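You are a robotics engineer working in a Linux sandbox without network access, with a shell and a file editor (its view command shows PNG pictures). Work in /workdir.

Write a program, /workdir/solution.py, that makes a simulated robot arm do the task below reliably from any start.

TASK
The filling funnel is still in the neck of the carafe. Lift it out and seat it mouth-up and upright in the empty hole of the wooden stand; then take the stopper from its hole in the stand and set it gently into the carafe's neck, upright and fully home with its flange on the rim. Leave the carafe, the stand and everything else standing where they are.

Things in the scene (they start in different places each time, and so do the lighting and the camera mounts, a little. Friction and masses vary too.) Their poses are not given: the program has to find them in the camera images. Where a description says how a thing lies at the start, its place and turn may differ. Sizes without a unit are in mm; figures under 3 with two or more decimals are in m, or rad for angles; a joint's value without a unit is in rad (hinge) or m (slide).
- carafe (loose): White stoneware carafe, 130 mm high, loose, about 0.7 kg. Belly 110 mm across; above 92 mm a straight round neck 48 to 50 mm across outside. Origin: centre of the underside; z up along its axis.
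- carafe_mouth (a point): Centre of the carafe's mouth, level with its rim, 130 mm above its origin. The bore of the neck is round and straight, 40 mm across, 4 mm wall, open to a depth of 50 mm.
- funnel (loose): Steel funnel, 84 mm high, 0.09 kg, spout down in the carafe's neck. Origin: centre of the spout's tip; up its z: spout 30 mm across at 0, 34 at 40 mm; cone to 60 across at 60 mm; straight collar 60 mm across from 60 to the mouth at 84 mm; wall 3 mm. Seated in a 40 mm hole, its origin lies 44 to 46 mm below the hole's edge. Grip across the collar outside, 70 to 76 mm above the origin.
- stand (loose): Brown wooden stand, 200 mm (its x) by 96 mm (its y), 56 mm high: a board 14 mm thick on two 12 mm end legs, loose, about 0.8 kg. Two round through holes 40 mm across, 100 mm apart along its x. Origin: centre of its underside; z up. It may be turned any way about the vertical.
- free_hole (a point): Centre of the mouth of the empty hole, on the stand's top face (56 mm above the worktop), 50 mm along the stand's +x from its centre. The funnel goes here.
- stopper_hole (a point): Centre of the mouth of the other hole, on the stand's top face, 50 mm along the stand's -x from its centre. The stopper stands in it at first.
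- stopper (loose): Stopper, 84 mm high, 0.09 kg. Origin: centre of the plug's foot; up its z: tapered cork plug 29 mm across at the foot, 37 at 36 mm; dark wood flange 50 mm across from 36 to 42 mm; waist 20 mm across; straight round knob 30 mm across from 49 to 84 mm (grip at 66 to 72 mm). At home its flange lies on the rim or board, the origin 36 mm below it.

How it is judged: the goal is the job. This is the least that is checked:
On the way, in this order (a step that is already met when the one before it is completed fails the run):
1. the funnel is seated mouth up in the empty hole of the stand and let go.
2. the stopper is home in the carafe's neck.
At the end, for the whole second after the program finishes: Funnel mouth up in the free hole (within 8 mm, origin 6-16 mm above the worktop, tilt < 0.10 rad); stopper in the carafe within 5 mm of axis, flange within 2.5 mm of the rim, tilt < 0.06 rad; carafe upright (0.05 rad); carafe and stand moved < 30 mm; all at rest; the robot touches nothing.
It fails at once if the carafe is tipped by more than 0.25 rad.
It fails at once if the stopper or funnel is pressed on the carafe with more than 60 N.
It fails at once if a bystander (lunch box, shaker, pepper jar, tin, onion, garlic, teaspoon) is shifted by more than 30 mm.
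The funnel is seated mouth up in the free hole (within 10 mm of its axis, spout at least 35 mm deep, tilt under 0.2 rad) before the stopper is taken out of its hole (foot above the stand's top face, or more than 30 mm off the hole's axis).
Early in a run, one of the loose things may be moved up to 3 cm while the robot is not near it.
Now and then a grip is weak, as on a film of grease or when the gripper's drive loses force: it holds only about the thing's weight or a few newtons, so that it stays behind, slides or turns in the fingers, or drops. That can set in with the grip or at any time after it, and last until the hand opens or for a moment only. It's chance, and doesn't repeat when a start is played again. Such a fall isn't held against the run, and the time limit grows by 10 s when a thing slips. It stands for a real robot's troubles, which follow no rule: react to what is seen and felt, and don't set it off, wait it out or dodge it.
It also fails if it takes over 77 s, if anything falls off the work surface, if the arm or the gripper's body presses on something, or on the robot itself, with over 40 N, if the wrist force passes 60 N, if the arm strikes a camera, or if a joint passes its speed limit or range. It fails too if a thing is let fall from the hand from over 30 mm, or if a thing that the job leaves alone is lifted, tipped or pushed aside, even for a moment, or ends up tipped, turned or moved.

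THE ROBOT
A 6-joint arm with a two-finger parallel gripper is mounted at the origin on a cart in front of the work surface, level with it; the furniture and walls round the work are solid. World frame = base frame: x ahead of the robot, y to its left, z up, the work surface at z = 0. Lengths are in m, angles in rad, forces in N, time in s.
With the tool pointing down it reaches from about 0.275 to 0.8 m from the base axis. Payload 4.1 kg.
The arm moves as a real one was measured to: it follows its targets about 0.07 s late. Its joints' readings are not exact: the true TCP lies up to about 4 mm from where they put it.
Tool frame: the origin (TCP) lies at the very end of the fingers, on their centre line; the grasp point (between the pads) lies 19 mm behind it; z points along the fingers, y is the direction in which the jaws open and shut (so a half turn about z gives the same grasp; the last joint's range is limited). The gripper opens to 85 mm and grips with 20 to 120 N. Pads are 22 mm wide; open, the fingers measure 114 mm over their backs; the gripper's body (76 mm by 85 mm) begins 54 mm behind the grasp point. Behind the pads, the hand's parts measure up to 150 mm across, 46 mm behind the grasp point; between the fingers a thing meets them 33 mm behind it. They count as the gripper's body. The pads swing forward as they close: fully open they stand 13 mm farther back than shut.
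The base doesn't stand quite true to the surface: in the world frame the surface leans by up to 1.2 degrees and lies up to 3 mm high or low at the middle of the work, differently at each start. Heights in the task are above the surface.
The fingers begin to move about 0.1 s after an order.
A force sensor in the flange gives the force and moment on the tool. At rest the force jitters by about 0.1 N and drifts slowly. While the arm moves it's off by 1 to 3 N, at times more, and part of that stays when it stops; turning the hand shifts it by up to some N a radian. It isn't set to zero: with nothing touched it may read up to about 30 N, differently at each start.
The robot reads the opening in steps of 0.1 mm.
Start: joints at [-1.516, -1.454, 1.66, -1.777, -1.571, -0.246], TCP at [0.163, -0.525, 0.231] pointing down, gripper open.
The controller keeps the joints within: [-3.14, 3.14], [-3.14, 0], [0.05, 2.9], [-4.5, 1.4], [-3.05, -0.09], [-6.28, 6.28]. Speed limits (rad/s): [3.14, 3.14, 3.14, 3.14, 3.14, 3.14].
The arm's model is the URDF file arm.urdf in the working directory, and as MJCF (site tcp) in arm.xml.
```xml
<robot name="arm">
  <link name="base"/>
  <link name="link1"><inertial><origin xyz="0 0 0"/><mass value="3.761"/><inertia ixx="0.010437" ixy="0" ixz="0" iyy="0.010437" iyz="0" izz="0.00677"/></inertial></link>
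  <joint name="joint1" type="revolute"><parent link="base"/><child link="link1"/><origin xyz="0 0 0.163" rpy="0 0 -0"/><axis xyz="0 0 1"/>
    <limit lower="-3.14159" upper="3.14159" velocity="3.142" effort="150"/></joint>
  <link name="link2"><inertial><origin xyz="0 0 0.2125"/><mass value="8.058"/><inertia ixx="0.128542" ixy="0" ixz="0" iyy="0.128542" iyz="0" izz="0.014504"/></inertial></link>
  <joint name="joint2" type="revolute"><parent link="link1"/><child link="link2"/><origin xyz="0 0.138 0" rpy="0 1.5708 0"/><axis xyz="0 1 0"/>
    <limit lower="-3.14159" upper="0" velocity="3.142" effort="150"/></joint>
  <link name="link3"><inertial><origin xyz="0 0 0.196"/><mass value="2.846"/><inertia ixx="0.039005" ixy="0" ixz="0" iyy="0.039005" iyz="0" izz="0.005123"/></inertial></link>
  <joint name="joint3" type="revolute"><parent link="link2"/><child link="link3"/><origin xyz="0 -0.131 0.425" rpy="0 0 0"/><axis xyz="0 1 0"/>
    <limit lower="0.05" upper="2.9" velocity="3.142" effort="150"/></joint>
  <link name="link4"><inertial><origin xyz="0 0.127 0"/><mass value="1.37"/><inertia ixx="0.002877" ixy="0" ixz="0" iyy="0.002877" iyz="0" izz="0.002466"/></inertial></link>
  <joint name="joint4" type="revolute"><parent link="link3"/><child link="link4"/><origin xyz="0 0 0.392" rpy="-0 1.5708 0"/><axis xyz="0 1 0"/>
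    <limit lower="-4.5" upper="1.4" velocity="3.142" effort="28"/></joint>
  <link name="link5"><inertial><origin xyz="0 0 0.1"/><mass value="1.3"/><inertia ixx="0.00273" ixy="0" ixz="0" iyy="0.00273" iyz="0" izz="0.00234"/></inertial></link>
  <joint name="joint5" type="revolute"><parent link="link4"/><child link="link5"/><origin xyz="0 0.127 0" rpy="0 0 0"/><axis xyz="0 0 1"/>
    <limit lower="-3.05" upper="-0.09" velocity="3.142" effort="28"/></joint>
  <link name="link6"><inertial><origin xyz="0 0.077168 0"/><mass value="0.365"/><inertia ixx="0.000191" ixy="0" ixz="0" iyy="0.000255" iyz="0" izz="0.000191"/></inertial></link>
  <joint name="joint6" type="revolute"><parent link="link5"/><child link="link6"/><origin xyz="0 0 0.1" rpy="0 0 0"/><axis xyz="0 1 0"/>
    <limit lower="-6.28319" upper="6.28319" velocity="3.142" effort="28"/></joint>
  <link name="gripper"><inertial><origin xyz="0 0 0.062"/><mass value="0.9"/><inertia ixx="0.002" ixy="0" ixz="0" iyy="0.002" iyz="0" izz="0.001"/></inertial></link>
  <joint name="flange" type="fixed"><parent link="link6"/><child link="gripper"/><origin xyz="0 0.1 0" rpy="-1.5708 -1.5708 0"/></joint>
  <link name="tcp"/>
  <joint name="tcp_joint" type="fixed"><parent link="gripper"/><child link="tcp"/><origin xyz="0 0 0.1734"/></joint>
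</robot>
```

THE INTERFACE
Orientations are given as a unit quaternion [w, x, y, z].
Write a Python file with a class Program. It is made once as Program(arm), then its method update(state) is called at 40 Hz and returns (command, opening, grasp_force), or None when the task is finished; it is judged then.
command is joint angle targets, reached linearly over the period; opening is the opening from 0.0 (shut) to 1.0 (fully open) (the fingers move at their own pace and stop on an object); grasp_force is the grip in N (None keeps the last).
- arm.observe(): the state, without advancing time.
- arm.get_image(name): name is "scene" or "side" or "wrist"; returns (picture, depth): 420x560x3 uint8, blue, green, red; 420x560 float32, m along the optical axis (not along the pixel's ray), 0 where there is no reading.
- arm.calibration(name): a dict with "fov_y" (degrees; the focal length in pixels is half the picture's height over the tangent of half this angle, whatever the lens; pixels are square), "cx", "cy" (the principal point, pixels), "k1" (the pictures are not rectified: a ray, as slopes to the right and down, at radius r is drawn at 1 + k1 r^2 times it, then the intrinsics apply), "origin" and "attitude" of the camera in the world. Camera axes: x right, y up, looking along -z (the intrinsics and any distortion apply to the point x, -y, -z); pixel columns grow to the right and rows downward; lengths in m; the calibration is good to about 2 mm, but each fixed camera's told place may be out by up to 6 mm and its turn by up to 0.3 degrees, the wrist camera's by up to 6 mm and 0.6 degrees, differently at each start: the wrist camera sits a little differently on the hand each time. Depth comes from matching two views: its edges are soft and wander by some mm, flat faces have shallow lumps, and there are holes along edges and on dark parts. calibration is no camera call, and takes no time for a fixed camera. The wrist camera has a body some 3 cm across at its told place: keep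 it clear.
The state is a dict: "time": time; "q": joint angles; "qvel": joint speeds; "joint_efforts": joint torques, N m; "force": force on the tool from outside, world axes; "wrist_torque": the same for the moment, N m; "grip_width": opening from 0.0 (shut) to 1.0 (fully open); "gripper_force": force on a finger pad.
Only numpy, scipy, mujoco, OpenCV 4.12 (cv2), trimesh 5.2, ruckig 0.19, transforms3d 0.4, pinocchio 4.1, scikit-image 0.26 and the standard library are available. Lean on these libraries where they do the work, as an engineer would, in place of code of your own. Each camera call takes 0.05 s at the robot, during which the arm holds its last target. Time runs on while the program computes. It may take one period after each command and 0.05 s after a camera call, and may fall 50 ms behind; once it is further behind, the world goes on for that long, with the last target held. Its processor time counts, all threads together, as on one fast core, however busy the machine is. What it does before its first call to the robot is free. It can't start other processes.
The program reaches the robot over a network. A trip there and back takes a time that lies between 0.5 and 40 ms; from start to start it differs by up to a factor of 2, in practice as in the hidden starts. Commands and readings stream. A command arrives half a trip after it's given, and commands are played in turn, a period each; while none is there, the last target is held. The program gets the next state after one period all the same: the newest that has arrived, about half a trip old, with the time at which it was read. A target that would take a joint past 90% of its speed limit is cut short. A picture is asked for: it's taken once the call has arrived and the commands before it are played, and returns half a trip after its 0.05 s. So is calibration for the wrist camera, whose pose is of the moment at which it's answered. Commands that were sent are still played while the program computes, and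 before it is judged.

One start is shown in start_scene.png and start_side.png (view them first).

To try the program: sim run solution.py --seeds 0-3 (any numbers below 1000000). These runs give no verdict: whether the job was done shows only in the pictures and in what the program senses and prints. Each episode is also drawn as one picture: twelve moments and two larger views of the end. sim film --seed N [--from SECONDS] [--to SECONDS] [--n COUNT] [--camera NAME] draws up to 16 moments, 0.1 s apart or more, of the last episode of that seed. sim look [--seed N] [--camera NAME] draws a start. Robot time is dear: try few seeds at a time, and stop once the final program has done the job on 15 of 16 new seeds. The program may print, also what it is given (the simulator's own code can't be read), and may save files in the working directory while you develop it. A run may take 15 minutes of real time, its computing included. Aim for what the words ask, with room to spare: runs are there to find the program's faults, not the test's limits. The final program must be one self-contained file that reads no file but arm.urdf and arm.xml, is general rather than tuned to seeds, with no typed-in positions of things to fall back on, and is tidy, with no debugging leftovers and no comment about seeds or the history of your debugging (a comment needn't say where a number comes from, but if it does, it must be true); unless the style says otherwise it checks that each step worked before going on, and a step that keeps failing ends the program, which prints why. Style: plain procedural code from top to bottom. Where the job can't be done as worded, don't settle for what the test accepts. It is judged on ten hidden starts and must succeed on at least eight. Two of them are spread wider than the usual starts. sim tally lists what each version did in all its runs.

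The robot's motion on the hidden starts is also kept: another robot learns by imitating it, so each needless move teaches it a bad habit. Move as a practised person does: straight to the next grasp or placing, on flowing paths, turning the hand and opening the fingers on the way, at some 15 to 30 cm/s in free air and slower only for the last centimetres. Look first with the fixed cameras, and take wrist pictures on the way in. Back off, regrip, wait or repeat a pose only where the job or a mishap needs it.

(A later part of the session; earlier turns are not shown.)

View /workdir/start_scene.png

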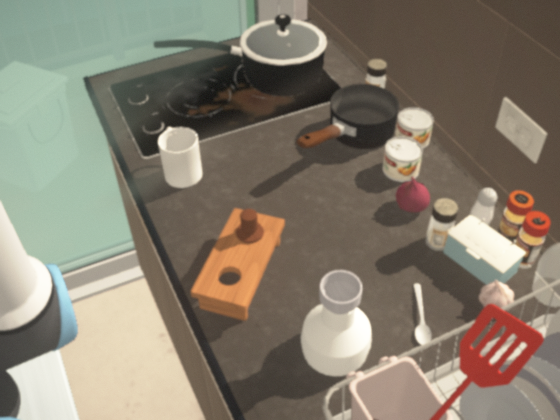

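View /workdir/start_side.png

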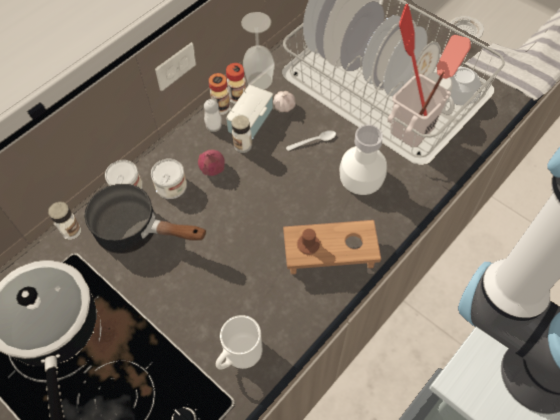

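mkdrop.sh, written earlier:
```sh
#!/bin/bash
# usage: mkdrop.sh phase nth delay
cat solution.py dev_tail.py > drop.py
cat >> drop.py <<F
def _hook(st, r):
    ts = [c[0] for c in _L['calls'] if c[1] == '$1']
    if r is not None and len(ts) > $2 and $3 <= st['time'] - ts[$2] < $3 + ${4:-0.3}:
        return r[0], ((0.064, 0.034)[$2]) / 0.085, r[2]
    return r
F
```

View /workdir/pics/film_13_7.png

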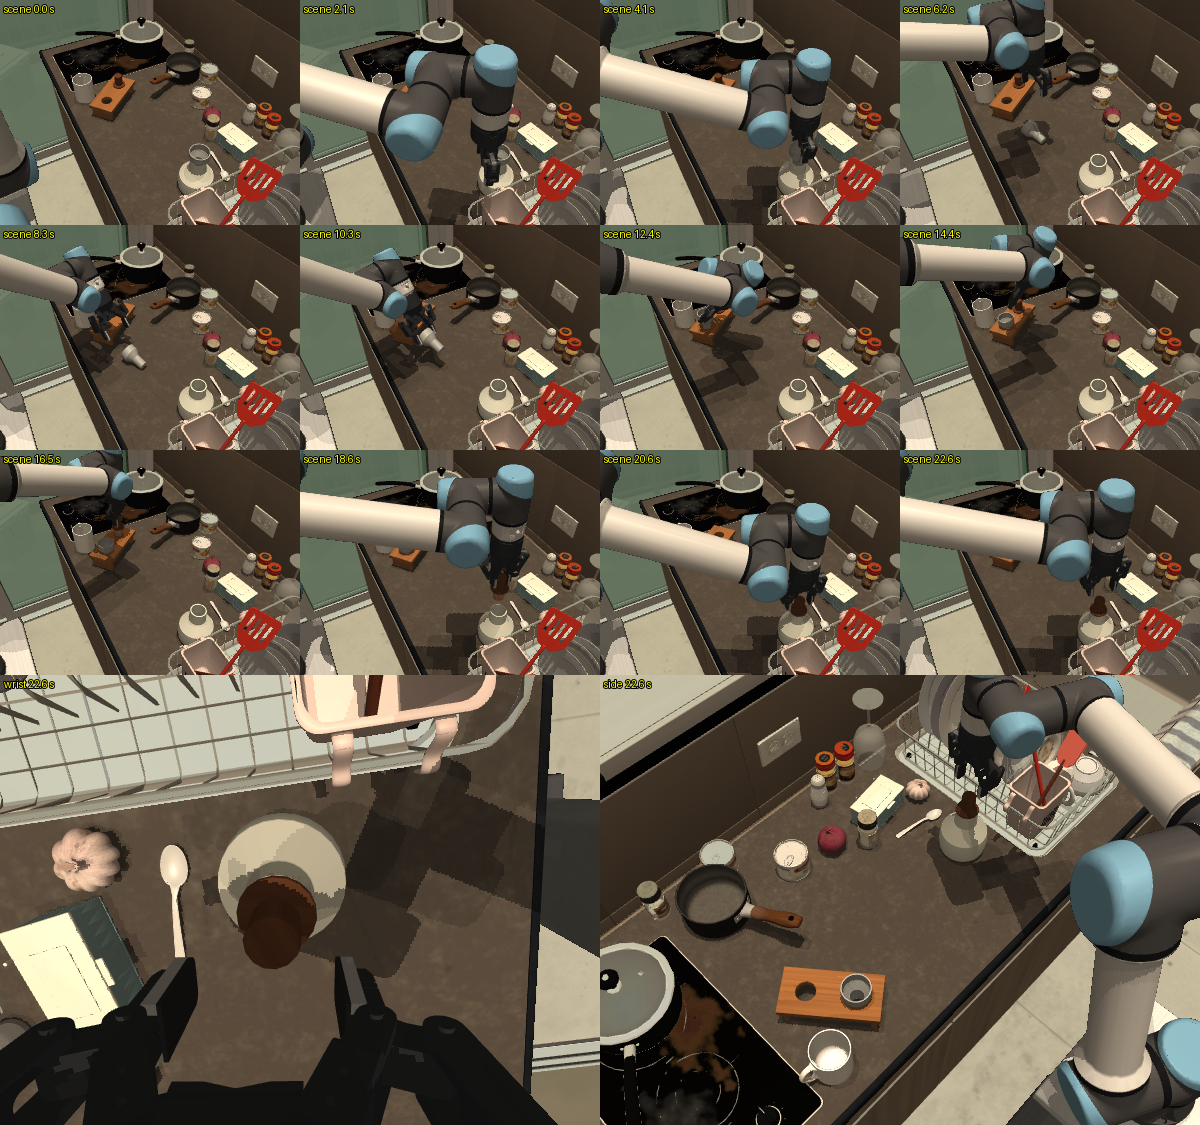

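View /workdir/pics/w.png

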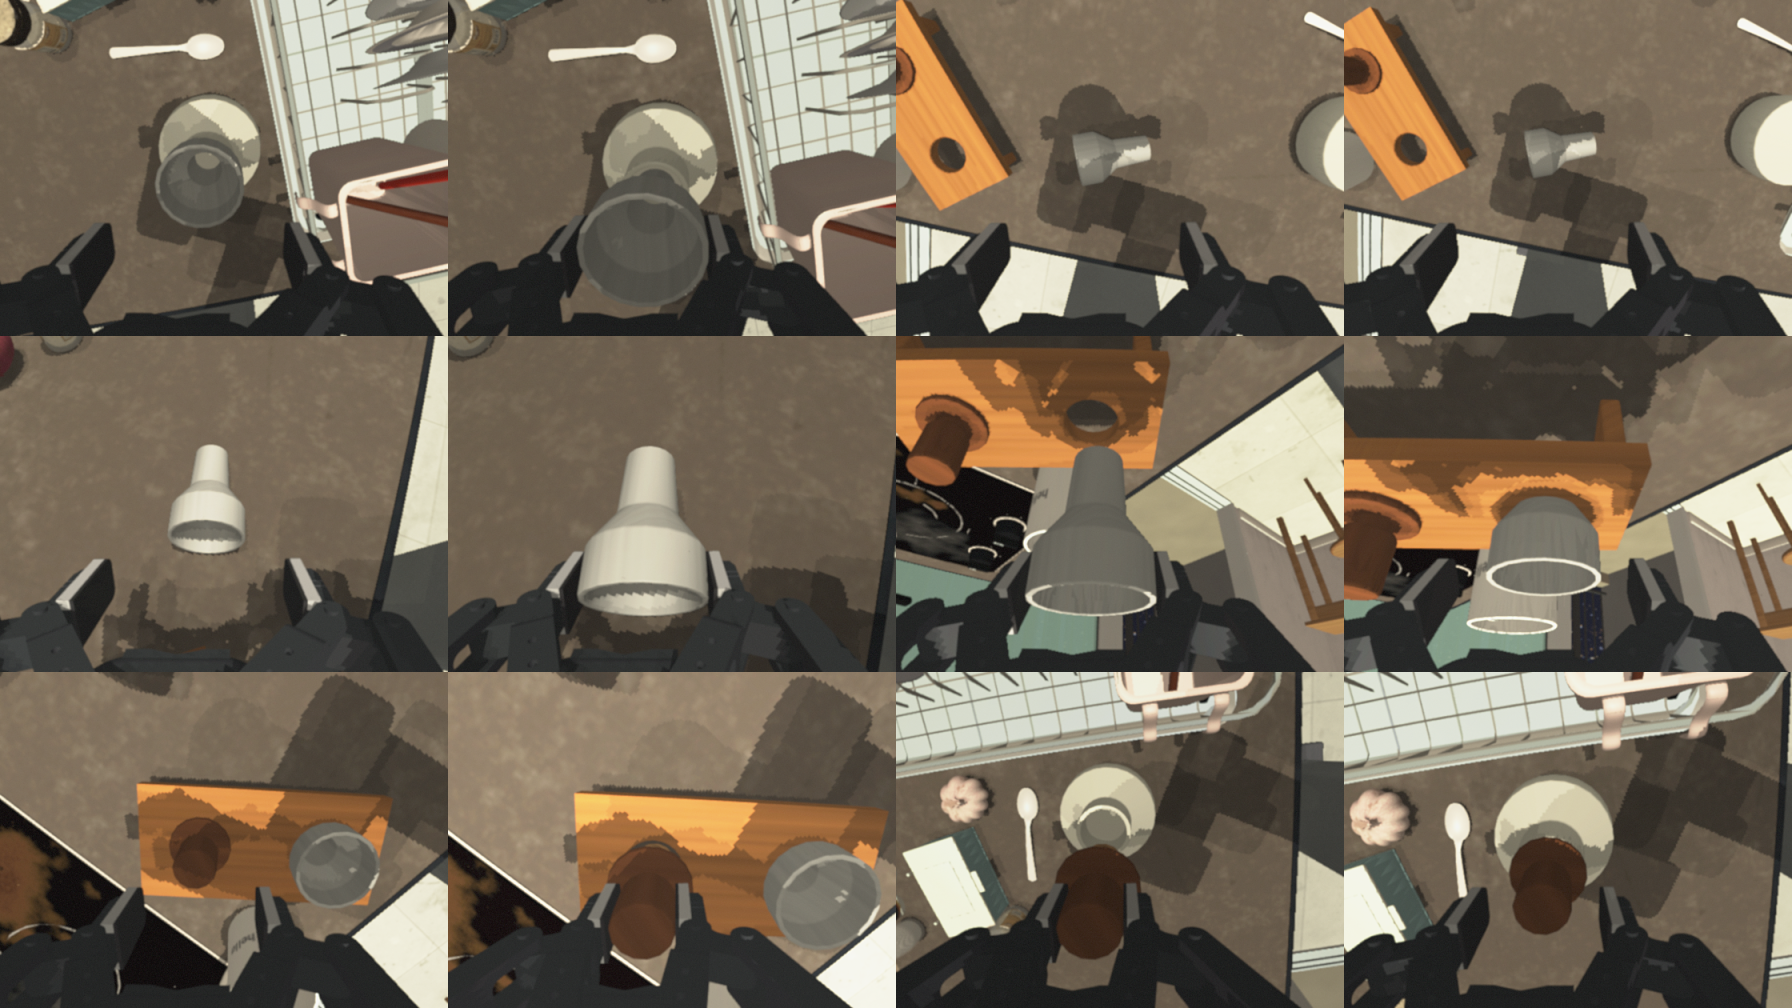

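```bash
cd /workdir; r(){ echo "== $1 $2 $3"; ./mkdrop.sh $1 $2 $3; sim run drop.py --seeds $4-$4 | grep -v -e '1 run' -e printed; }; r seat 1 0.75 10; r seat 1 0.35 11; r seat 0 0.35 12; r lift 0 0.1 13; r seat 1 1.1 14; r seat 0 1.1 15
```

```text
== seat 1 0.75
seed 10: ran (21.07 s, 0.06 s of it while the program computed)
  peaks (forces smoothed over 0.04 s; joint_speed as a share of its limit): {'wrist_N': 2.97, 'joint_speed': 0.64}
    7.9 s: the funnel is home
    11.3 s: the wrist camera does not show the stopper in the hand
    17.3 s: the wrist camera does not show the carafe
    18.0 s: the wrist camera does not show the carafe
    18.6 s: the wrist camera does not show the carafe
    19.2 s: the wrist camera does not show the carafe
    Stopped: the stopper is not home after 5 attempts
    log 1799222508294
seed 10 drawn, picture: /workdir/pics/film_14_10.png
== seat 1 0.35
seed 11: ran (16.22 s, 0.19 s of it while the program computed)
  peaks (forces smoothed over 0.04 s; joint_speed as a share of its limit): {'wrist_N': 5.01, 'joint_speed': 0.82}
    Traceback (most recent call last):
      File "/workdir/drop.py", line 1063, in update
        try: r = _P.update(s, st)
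                 ~~~~~~~~~^^^^^^^
      File "/workdir/drop.py", line 1027, in update
        return self.job.send(state)
               ~~~~~~~~~~~~~^^^^^^^
      File "/workdir/drop.py", line 1017, in run
        yield from pause(bot, DT * len(SMOOTHING))
      File "/workdir/drop.py", line 729, in pause
        yield from tick(bot)
      File "/workdir/drop.py", line 715, in tick
        raise GiveUp("the path leaves the arm's reach")
    program.GiveUp: the path leaves the arm's reach
    8.7 s: the funnel is home
    11.8 s: the load slipped out of the fingers
    Stopped: the path leaves the arm's reach
    Traceback (most recent call last):
      File "/workdir/drop.py", line 1063, in update
        try: r = _P.update(s, st)
                 ~~~~~~~~~^^^^^^^
      File "/workdir/drop.py", line 1027, in update
        return self.job.send(state)
               ~~~~~~~~~~~~~^^^^^^^
      File "/workdir/drop.py", line 1017, in run
        yield from pause(bot, DT * len(SMOOTHING))
      File "/workdir/drop.py", line 729, in pause
        yield from tick(bot)
      File "/workdir/drop.py", line 715, in tick
        raise GiveUp("the path leaves the arm's reach")
    program.GiveUp: the path leaves the arm's reach
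    
    log 1799222560178
seed 11 drawn, picture: /workdir/pics/film_15_11.png
== seat 0 0.35
seed 12: ran (14.19 s, 0.42 s of it while the program computed)
  peaks (forces smoothed over 0.04 s; joint_speed as a share of its limit): {'wrist_N': 36.96, 'joint_speed': 0.38}
    5.3 s: the load slipped out of the fingers
    8.8 s: the hand met something
    10.1 s: the hand met something
    10.7 s: the hand met something
    12.0 s: the hand met something
    Stopped: the funnel is not home after 5 attempts
    log 1799222598436
seed 12 drawn, picture: /workdir/pics/film_16_12.png
== lift 0 0.1
seed 13: ran (18.78 s, 0.05 s of it while the program computed)
  peaks (forces smoothed over 0.04 s; joint_speed as a share of its limit): {'wrist_N': 5.54, 'joint_speed': 0.2}
    4.3 s: the load slipped out of the fingers
    11.1 s: the funnel is home
    17.0 s: the stopper is home
    log 1799222626019
seed 13 drawn, picture: /workdir/pics/film_17_13.png
== seat 1 1.1
seed 14: ran (20.9 s, 0.23 s of it while the program computed)
  peaks (forces smoothed over 0.04 s; joint_speed as a share of its limit): {'wrist_N': 5.82, 'joint_speed': 0.45}
    8.1 s: the funnel is home
    11.9 s: the load slipped out of the fingers
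    16.3 s: the wrist camera does not show the stopper in the hand
    17.8 s: the wrist camera does not show the stopper in the hand
    18.4 s: the wrist camera does not show the stopper in the hand
    19.0 s: the wrist camera does not show the stopper in the hand
    Stopped: the stopper is not home after 5 attempts
    log 1799222671719
seed 14 drawn, picture: /workdir/pics/film_18_14.png
== seat 0 1.1
seed 15: ran (22.52 s, 0.06 s of it while the program computed)
  peaks (forces smoothed over 0.04 s; joint_speed as a share of its limit): {'wrist_N': 4.83, 'joint_speed': 0.63}
    5.8 s: the load slipped out of the fingers
    14.0 s: the funnel is home
    20.8 s: the stopper is home
    log 1799222725585
seed 15 drawn, picture: /workdir/pics/film_19_15.png
```

```bash
cd /workdir; for t in 508294 560178 598436 671719; do echo == $t; python show.py $t | awk -v s=$([ $t = 598436 ] && echo 4.5 || echo 10.2) '$1>s'; cp pics/w.png pics/w_$t.png; done
```

View /workdir/pics/w_508294.png

View /workdir/pics/film_15_11.png

View /workdir/pics/w_598436.png

View /workdir/pics/w_671719.png

```text
== 508294
 10.22 p8 measure_held (0.6 ([ 0.6  0.  50. ] [    0.     0. -1000.])) cpu 12
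 10.22 p8 seat  
 10.22 p8 choose_placing [  99.9    3.9   -1.2   -1.2    1.2 -100. ] cpu 4
 10.22 p8 plan_arc 237.8 cpu 4
 11.50 p9 let_go  
 11.88 p9 withdraw  
 12.18 p9 find_again  
 12.18 p10 measure_resting  
 12.18 p10 measure_resting  
 12.18 p10 new_heaps ([658.5  98.7  39.3] [ 747.9 -267.1   19. ]) cpu 4
 12.18 p10 measure_anywhere ([616.8  90.5  37.3] [ 912.5  334.5 -235.5]) cpu 32
 12.53 p11 measure_resting ([616.8  90.9  36.4] [ 915.2  333.  -227.1]) cpu 12
 12.53 p11 measure_anywhere ([616.8  90.9  36.4] [ 915.2  333.  -227.1]) cpu 12
 12.53 p11 pick  
 12.53 p11 choose_grasp [ 78.7  28.6 -54.6 -51.4 -18.7 -83.7] cpu 16
 12.53 p11 plan_arc 239.9 cpu 4
 13.81 p12 measure_resting ([616.5  89.2  36.3] [ 914.2  332.7 -231.3]) cpu 8
 14.68 p12 close_on  
 15.08 p12 lift  
 15.53 p13 measure_held (0.7 ([-64.4  -0.4  15.1] [ 939.7   -0.  -342. ])) cpu 12
 15.53 p13 seat  
 15.53 p13 choose_placing [ 35.    4.1  93.6  92.4  14.9 -35.2] cpu 4
 15.53 p13 plan_arc 253.4 cpu 4
 17.33 p14 measure_held (0.3 ([-64.7  -0.4  15. ] [ 939.7   -0.  -342. ])) cpu 12
 17.48 p15 measure_held (0.1 ([-64.7  -0.4  14.9] [ 939.7   -0.  -342. ])) cpu 12
 17.62 p15 seat  
 17.62 p15 choose_placing [ 35.    4.1  93.6  92.4  14.9 -35.2] 
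 17.62 p15 plan_arc 253.7 cpu 4
 17.97 p16 measure_held (0.2 ([-64.6  -0.4  14.9] [ 939.7   -0.  -342. ])) cpu 8
 18.12 p17 measure_held (0.1 ([-64.6  -0.5  15. ] [ 939.7   -0.  -342. ])) cpu 8
 18.24 p17 seat  
 18.24 p17 choose_placing [ 35.    4.1  93.6  92.4  14.9 -35.2] cpu 3
 18.24 p17 plan_arc 253.6 
 18.57 p18 measure_held (0.1 ([-64.7  -0.4  14.9] [ 939.7   -0.  -342. ])) cpu 8
 18.72 p19 measure_held (0.1 ([-64.6  -0.4  15. ] [ 939.7   -0.  -342. ])) cpu 12
 18.84 p19 seat  
 18.84 p19 choose_placing [ 35.    4.1  93.6  92.4  14.9 -35.2] 
 18.84 p19 plan_arc 253.6 cpu 4
 19.17 p20 measure_held (0.1 ([-64.7  -0.3  14.9] [ 939.7   -0.  -342. ])) cpu 11
 19.32 p21 measure_held (0.1 ([-64.6  -0.3  15. ] [ 939.7   -0.  -342. ])) cpu 12
== 560178
 10.54 p7 lift  
 10.99 p8 measure_held (0.5 ([ 0.4  0.3 49.8] [   -0.    -0. -1000.])) cpu 12
 10.99 p8 seat  
 10.99 p8 choose_placing [  88.9   45.8    0.5    0.9   -0.6 -100. ] 
 10.99 p8 plan_arc 233.3 cpu 8
 11.92 p8 let_go  
 12.29 p8 withdraw  
 12.59 p8 find_again  
 12.59 p9 measure_resting None cpu 8
 12.59 p9 measure_resting  
 12.59 p9 new_heaps ([722.4 -51.4  41.3] [ 759.2 -142.8   30.8]) cpu 4
 12.59 p9 measure_anywhere ([781.1 -75.9  42.6] [ -97.  -994.6   37.2]) cpu 72
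 13.03 p10 measure_resting ([780.  -62.2  41.9] [  46.6 -998.1   39.1]) cpu 12
 13.03 p10 measure_anywhere ([780.  -62.2  41.9] [  46.6 -998.1   39.1]) cpu 12
 13.38 p11 measure_resting ([779.8 -63.4  42. ] [   8.  -999.5   31.7]) cpu 12
 13.38 p11 measure_anywhere ([779.8 -63.4  42. ] [   8.  -999.5   31.7]) cpu 12
 13.38 p11 pick  
 13.38 p11 choose_grasp [  8.1  95.   30.  -24.6  31.1 -91.8] cpu 40
 13.38 p11 plan_arc 237.7 cpu 8
== 598436
  5.44 p4 let_go  
  5.89 p4 withdraw  
  6.19 p4 find_again  
  6.19 p5 measure_resting None cpu 4
  6.19 p5 measure_resting None cpu 8
  6.19 p5 new_heaps ([607.3  97.6  48.6]) cpu 4
  6.19 p5 measure_anywhere ([604.3  53.6  18.5] [-28.1 972.  233.1]) cpu 44
  6.59 p6 measure_resting ([604.8  54.   19.5] [-46.7 972.  230.2]) cpu 12
  6.59 p6 measure_anywhere ([604.8  54.   19.5] [-46.7 972.  230.2]) cpu 12
  6.59 p6 pick  
  6.59 p6 choose_grasp [-13.6  98.5 -10.5 -23.7 -13.5 -96.2] cpu 52
  6.59 p6 plan_arc 234.2 cpu 4
  8.13 p7 measure_resting ([605.6  54.2  18.8] [-54.1 970.7 234.3]) cpu 12
  8.91 p7 let_go  
  8.91 p7 withdraw  
  9.21 p7 find_again  
  9.21 p8 measure_resting ([605.4  53.9  18.7] [-39.5 972.1 231. ]) cpu 12
  9.21 p8 measure_anywhere ([605.4  53.9  18.7] [-39.5 972.1 231. ]) cpu 12
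  9.21 p8 pick  
  9.21 p8 choose_grasp [-16.8  94.8 -27.  -21.2 -30.2 -92.9] cpu 52
  9.46 p9 measure_resting ([605.5  54.   18.9] [-43.4 972.6 228.3]) cpu 12
 10.21 p9 let_go  
 10.21 p9 withdraw  
 10.51 p9 find_again  
 10.51 p10 measure_resting ([605.6  52.7  19.1] [-39.2 973.9 223.5]) cpu 12
 10.51 p10 measure_anywhere ([605.6  52.7  19.1] [-39.2 973.9 223.5]) cpu 12
 10.51 p10 pick  
 10.51 p10 choose_grasp [-16.8  94.6 -27.7 -21.2 -30.9 -92.7] cpu 48
 10.66 p11 measure_resting ([605.8  53.2  19.2] [-47.2 973.7 222.9]) cpu 12
 10.84 p11 let_go  
 10.84 p11 withdraw  
 11.14 p11 find_again  
 11.14 p12 measure_resting ([605.8  53.2  19.4] [-44.5 974.2 221.2]) cpu 12
 11.14 p12 measure_anywhere ([605.8  53.2  19.4] [-44.5 974.2 221.2]) cpu 12
 11.14 p12 pick  
 11.14 p12 choose_grasp [-17.3  94.4 -27.9 -21.  -31.3 -92.6] cpu 52
 11.37 p13 measure_resting ([606.1  53.2  19.1] [-51.5 972.7 226.3]) cpu 12
 12.14 p13 let_go  
 12.14 p13 withdraw  
 12.44 p13 find_again  
 12.44 p14 measure_resting ([606.4  52.8  19. ] [-51.2 973.1 224.5]) cpu 12
 12.44 p14 measure_anywhere ([606.4  52.8  19. ] [-51.2 973.1 224.5]) cpu 12
== 671719
 10.37 p8 measure_held (0.4 ([ 0.1 -0.3 50.3] [   -0.    -0. -1000.])) cpu 8
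 10.37 p8 seat  
 10.37 p8 choose_placing [  92.2  -38.7    1.1    1.    -0.4 -100. ] cpu 4
 10.37 p8 plan_arc 238.3 cpu 4
 12.05 p8 let_go  
 12.43 p8 withdraw  
 12.72 p8 find_again  
 12.72 p9 measure_resting None cpu 4
 12.72 p9 measure_resting  
 12.72 p9 new_heaps ([525.    4.8  61. ] [ 553.1 -250.6  123.3]) cpu 4
 12.72 p9 measure_anywhere ([517.4  28.4   8.7] [  25.1 -549.   835.4]) cpu 36
 13.07 p10 measure_resting ([517.6  27.3   8.2] [  22.6 -525.   850.8]) cpu 12
 13.07 p10 measure_anywhere ([517.6  27.3   8.2] [  22.6 -525.   850.8]) cpu 12
 13.07 p10 pick  
 13.07 p10 choose_grasp [  4.2 -98.9  14.4   0.6 -14.4 -99. ] cpu 155
 13.07 p10 plan_arc 269.7 cpu 4
 14.53 p11 measure_resting ([520.6  28.    8.3] [  12.1 -546.3  837.5]) cpu 12
 15.41 p11 close_on  
 15.81 p11 lift  
 16.42 p13 measure_held (3.0 ([-42.2  -0.4  36. ] [ 642.8    0.  -766. ])) cpu 8
 17.04 p13 seat  
 17.04 p13 choose_placing [-11.1 -75.6  64.5  -8.1 -64.  -76.4] cpu 4
 17.04 p13 plan_arc 242.7 cpu 2
 17.94 p15 measure_held (1.2 ([-42.5  -1.6  35.7] [ 642.8    0.  -766. ])) cpu 12
 18.07 p15 seat  
 18.07 p15 choose_placing [-11.1 -75.6  64.5  -8.1 -64.  -76.4] 
 18.07 p15 plan_arc 242.6 
 18.68 p17 seat  
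 18.68 p17 choose_placing [-11.1 -75.6  64.5  -8.1 -64.  -76.4] 
 18.68 p17 plan_arc 242.6 cpu 4
```

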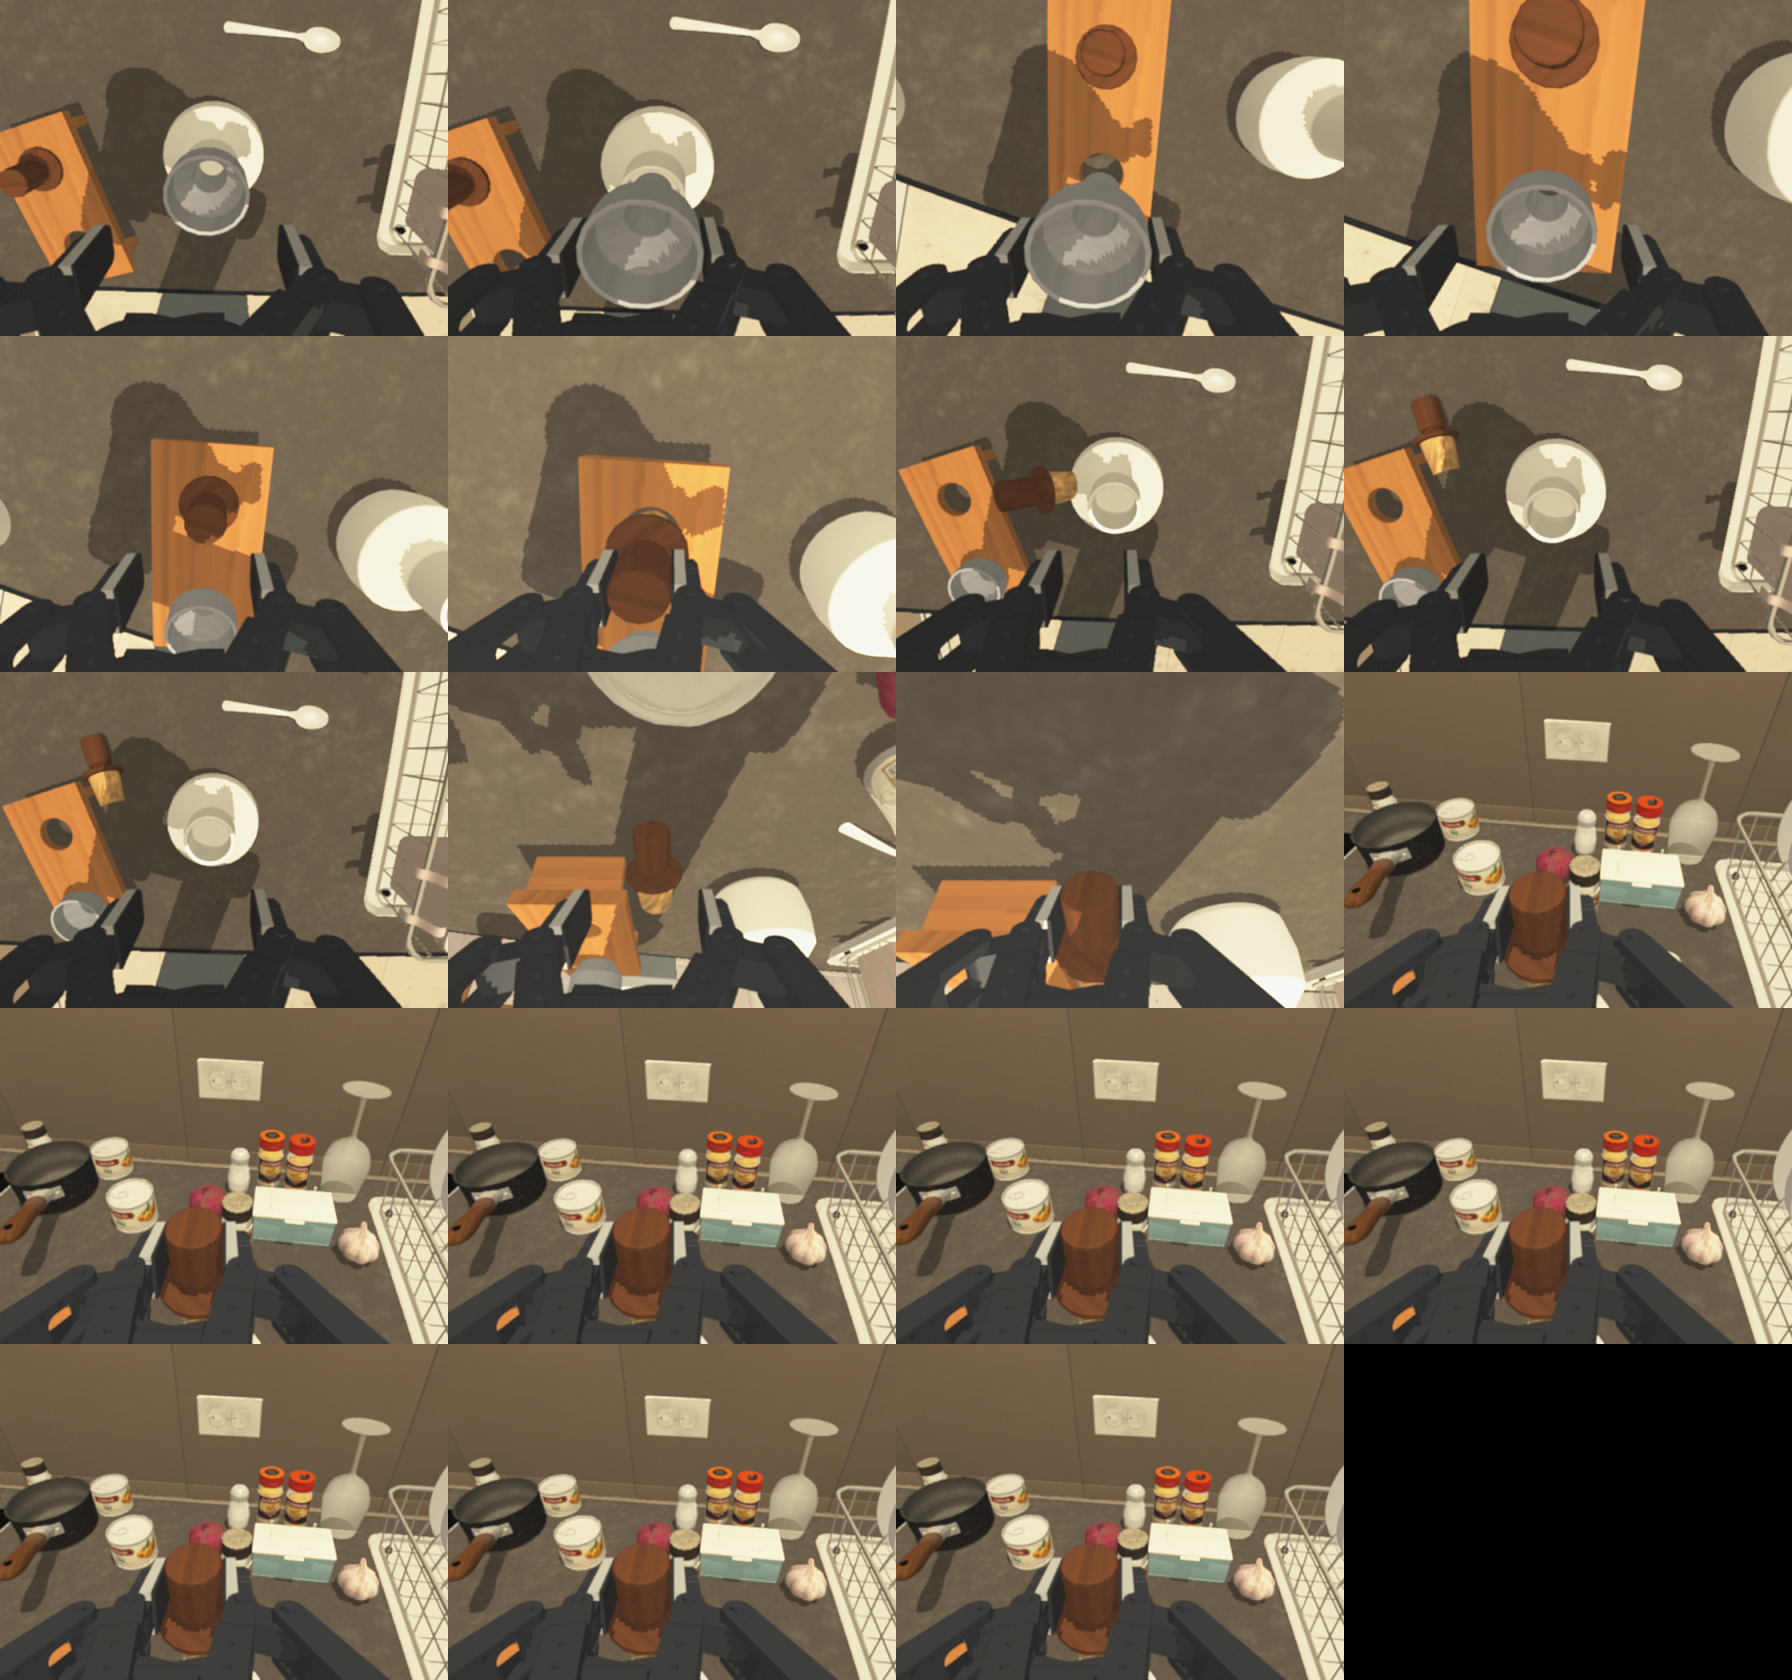

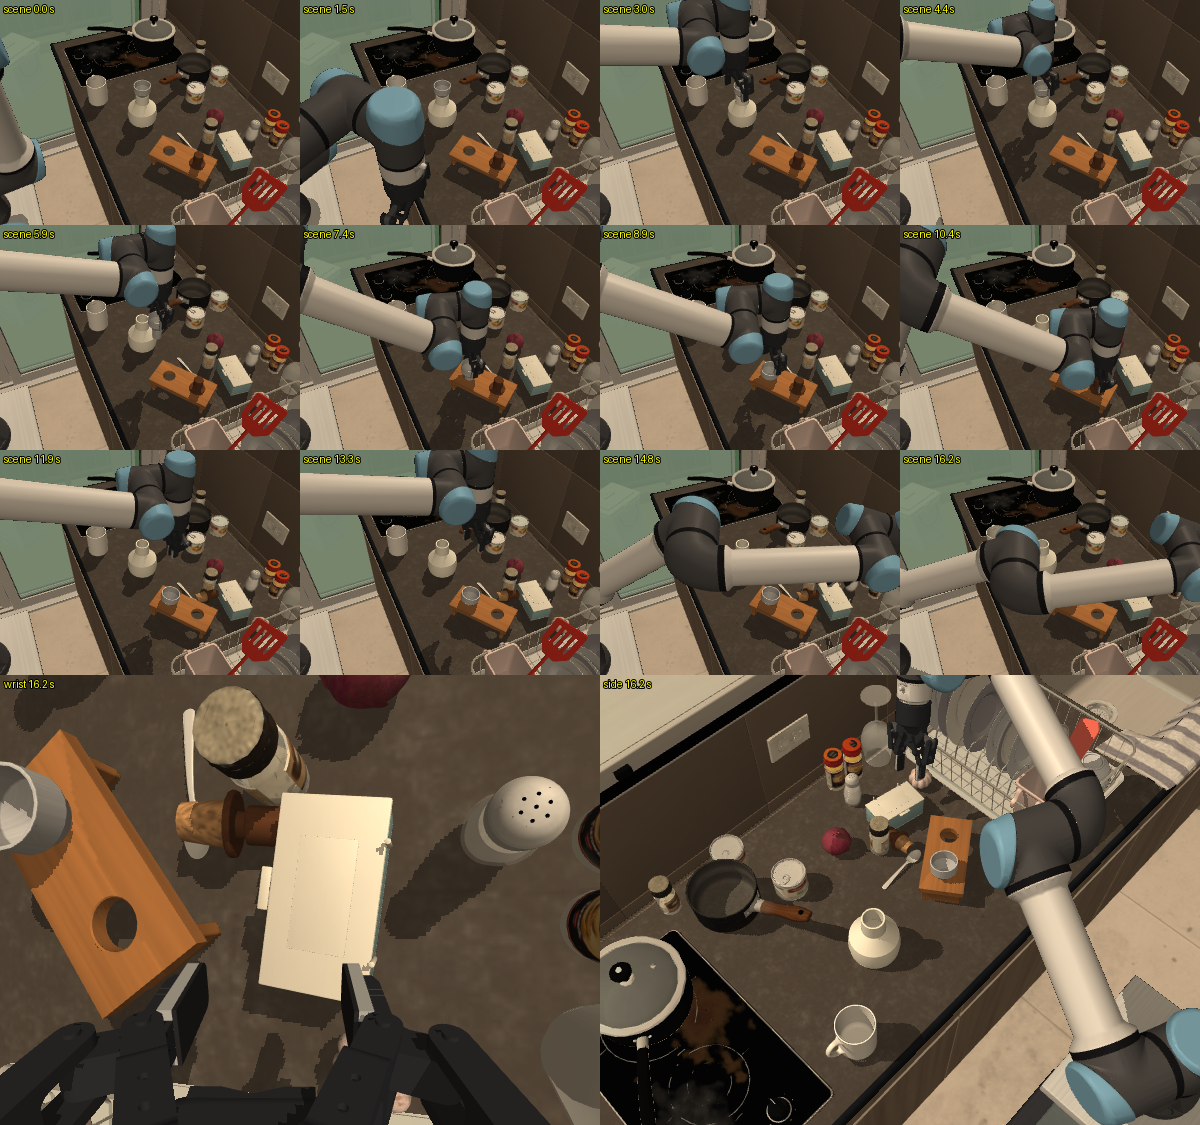

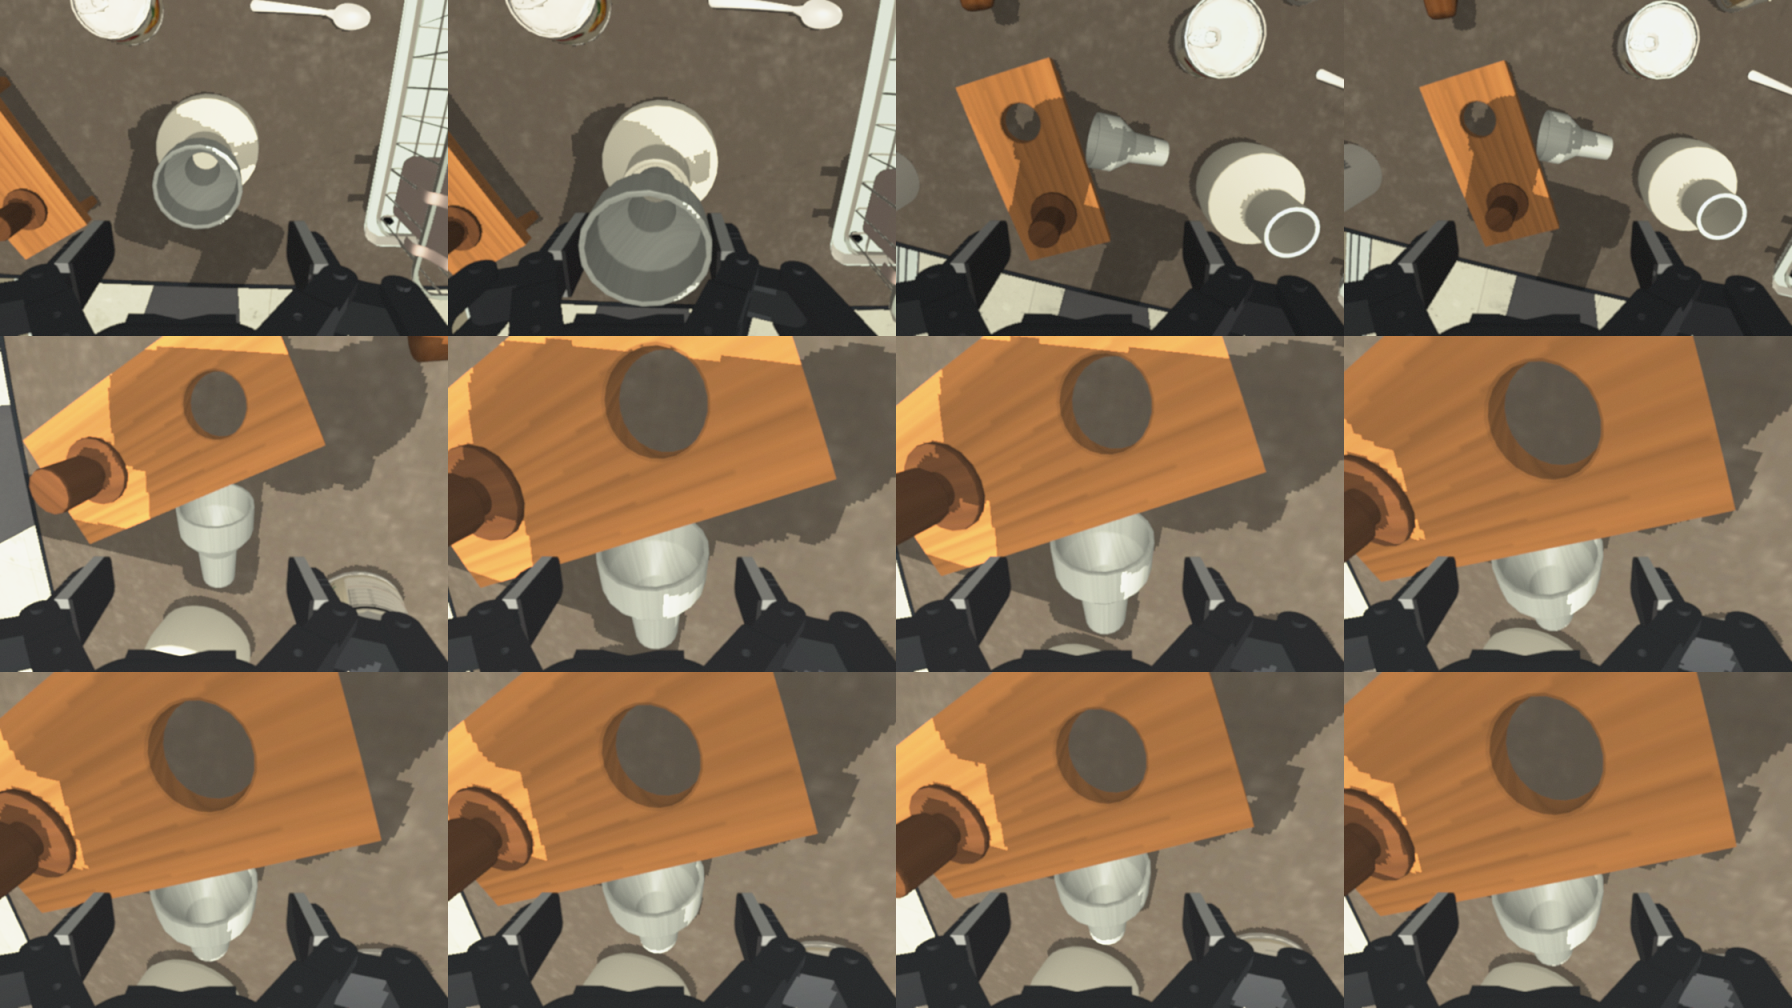

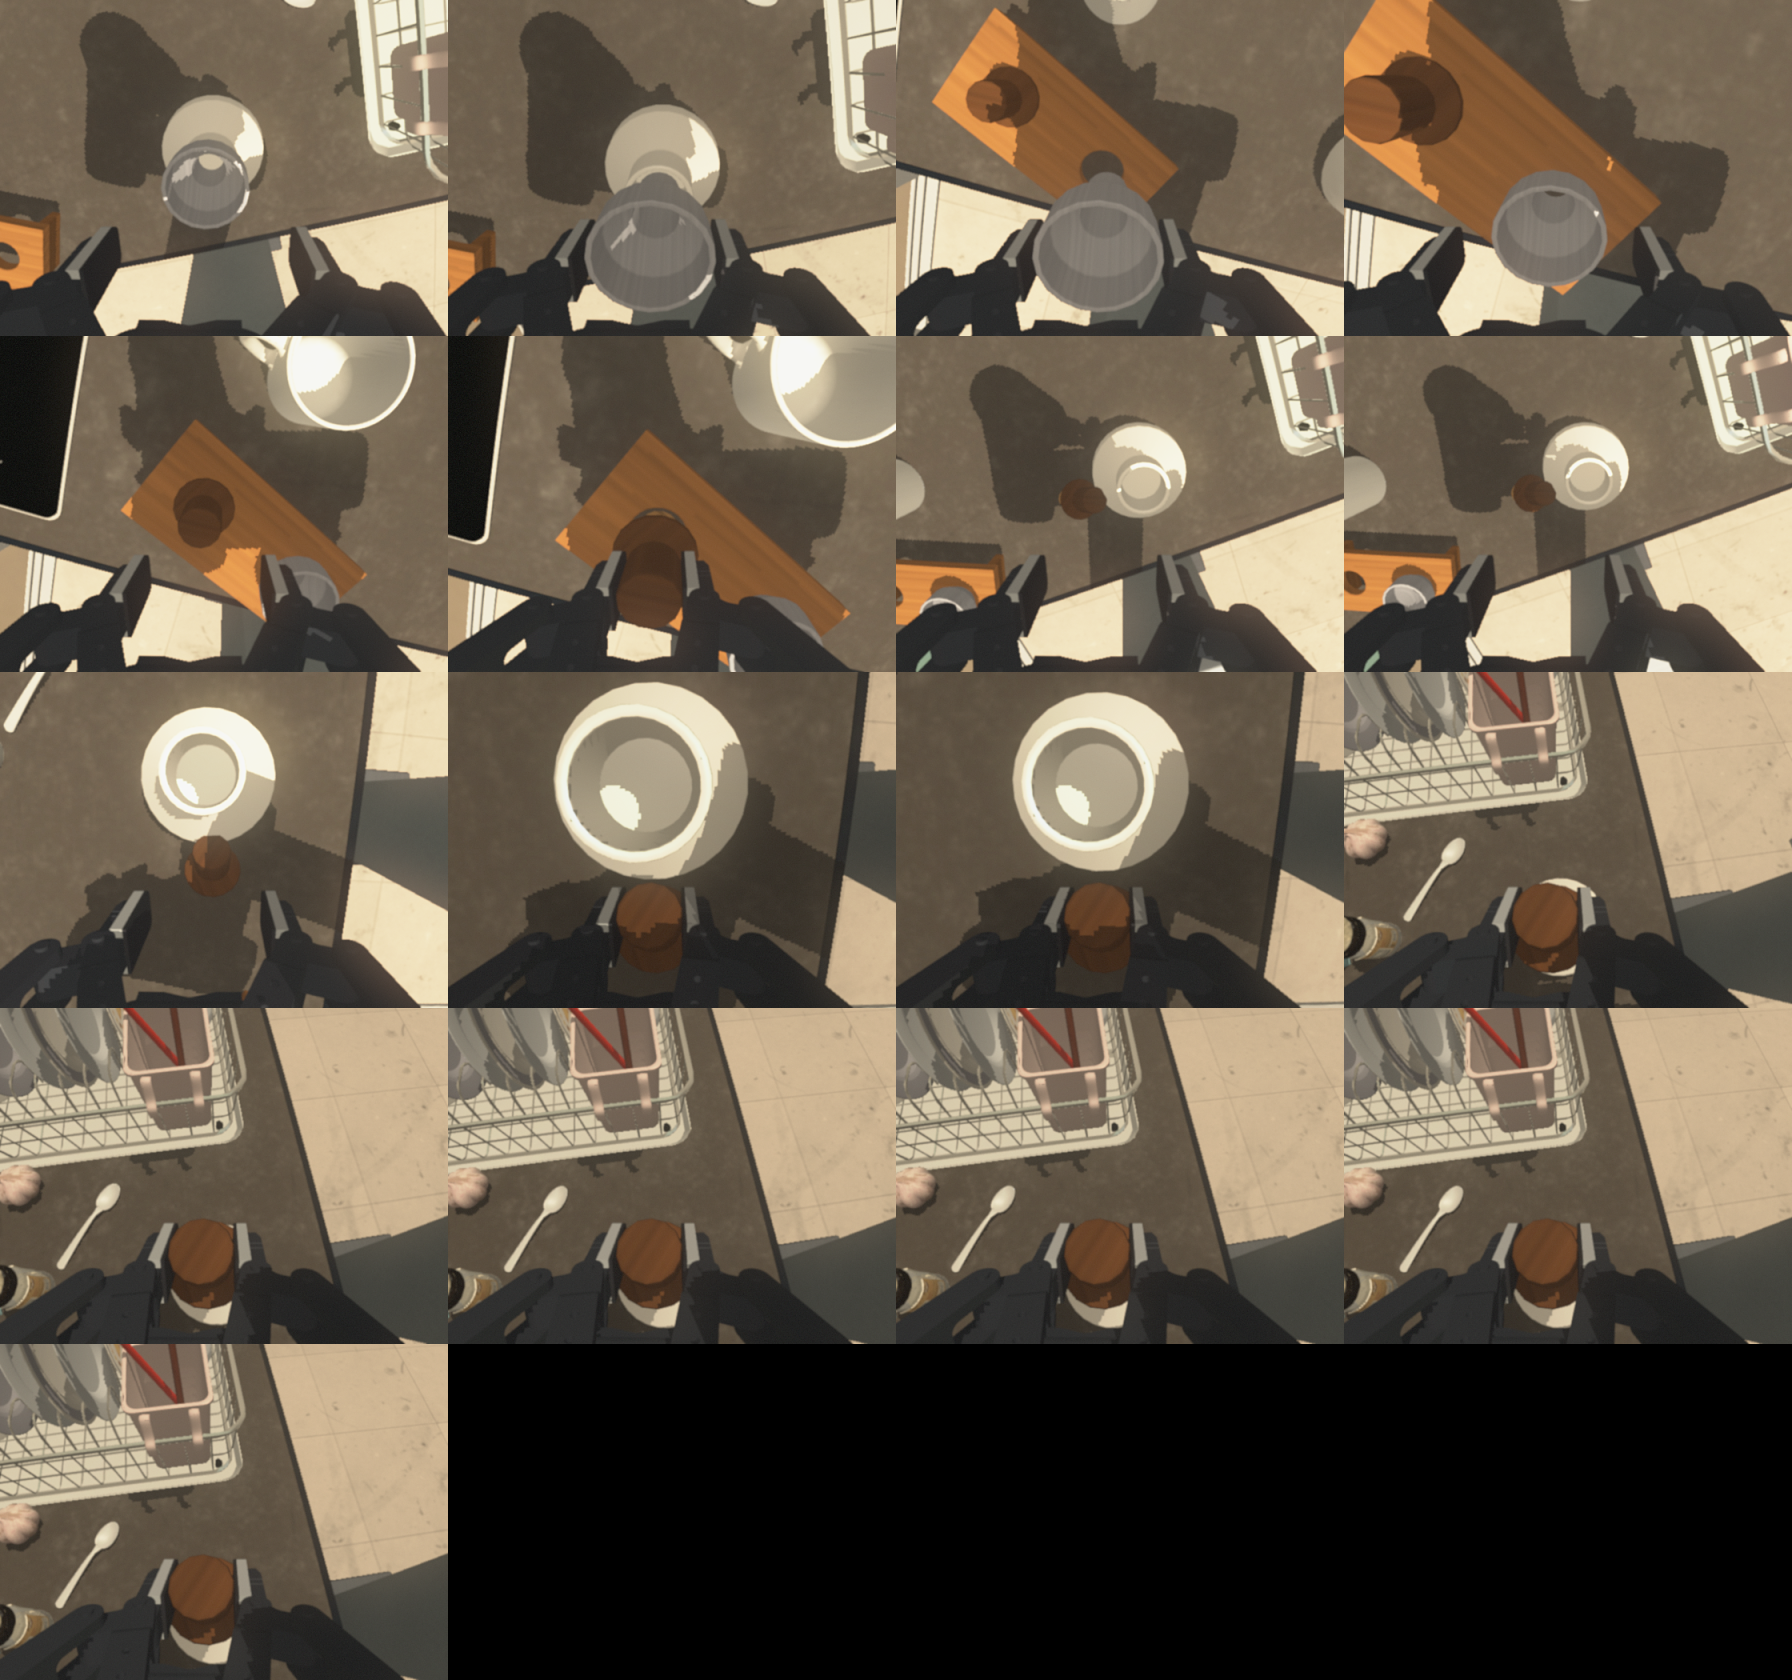

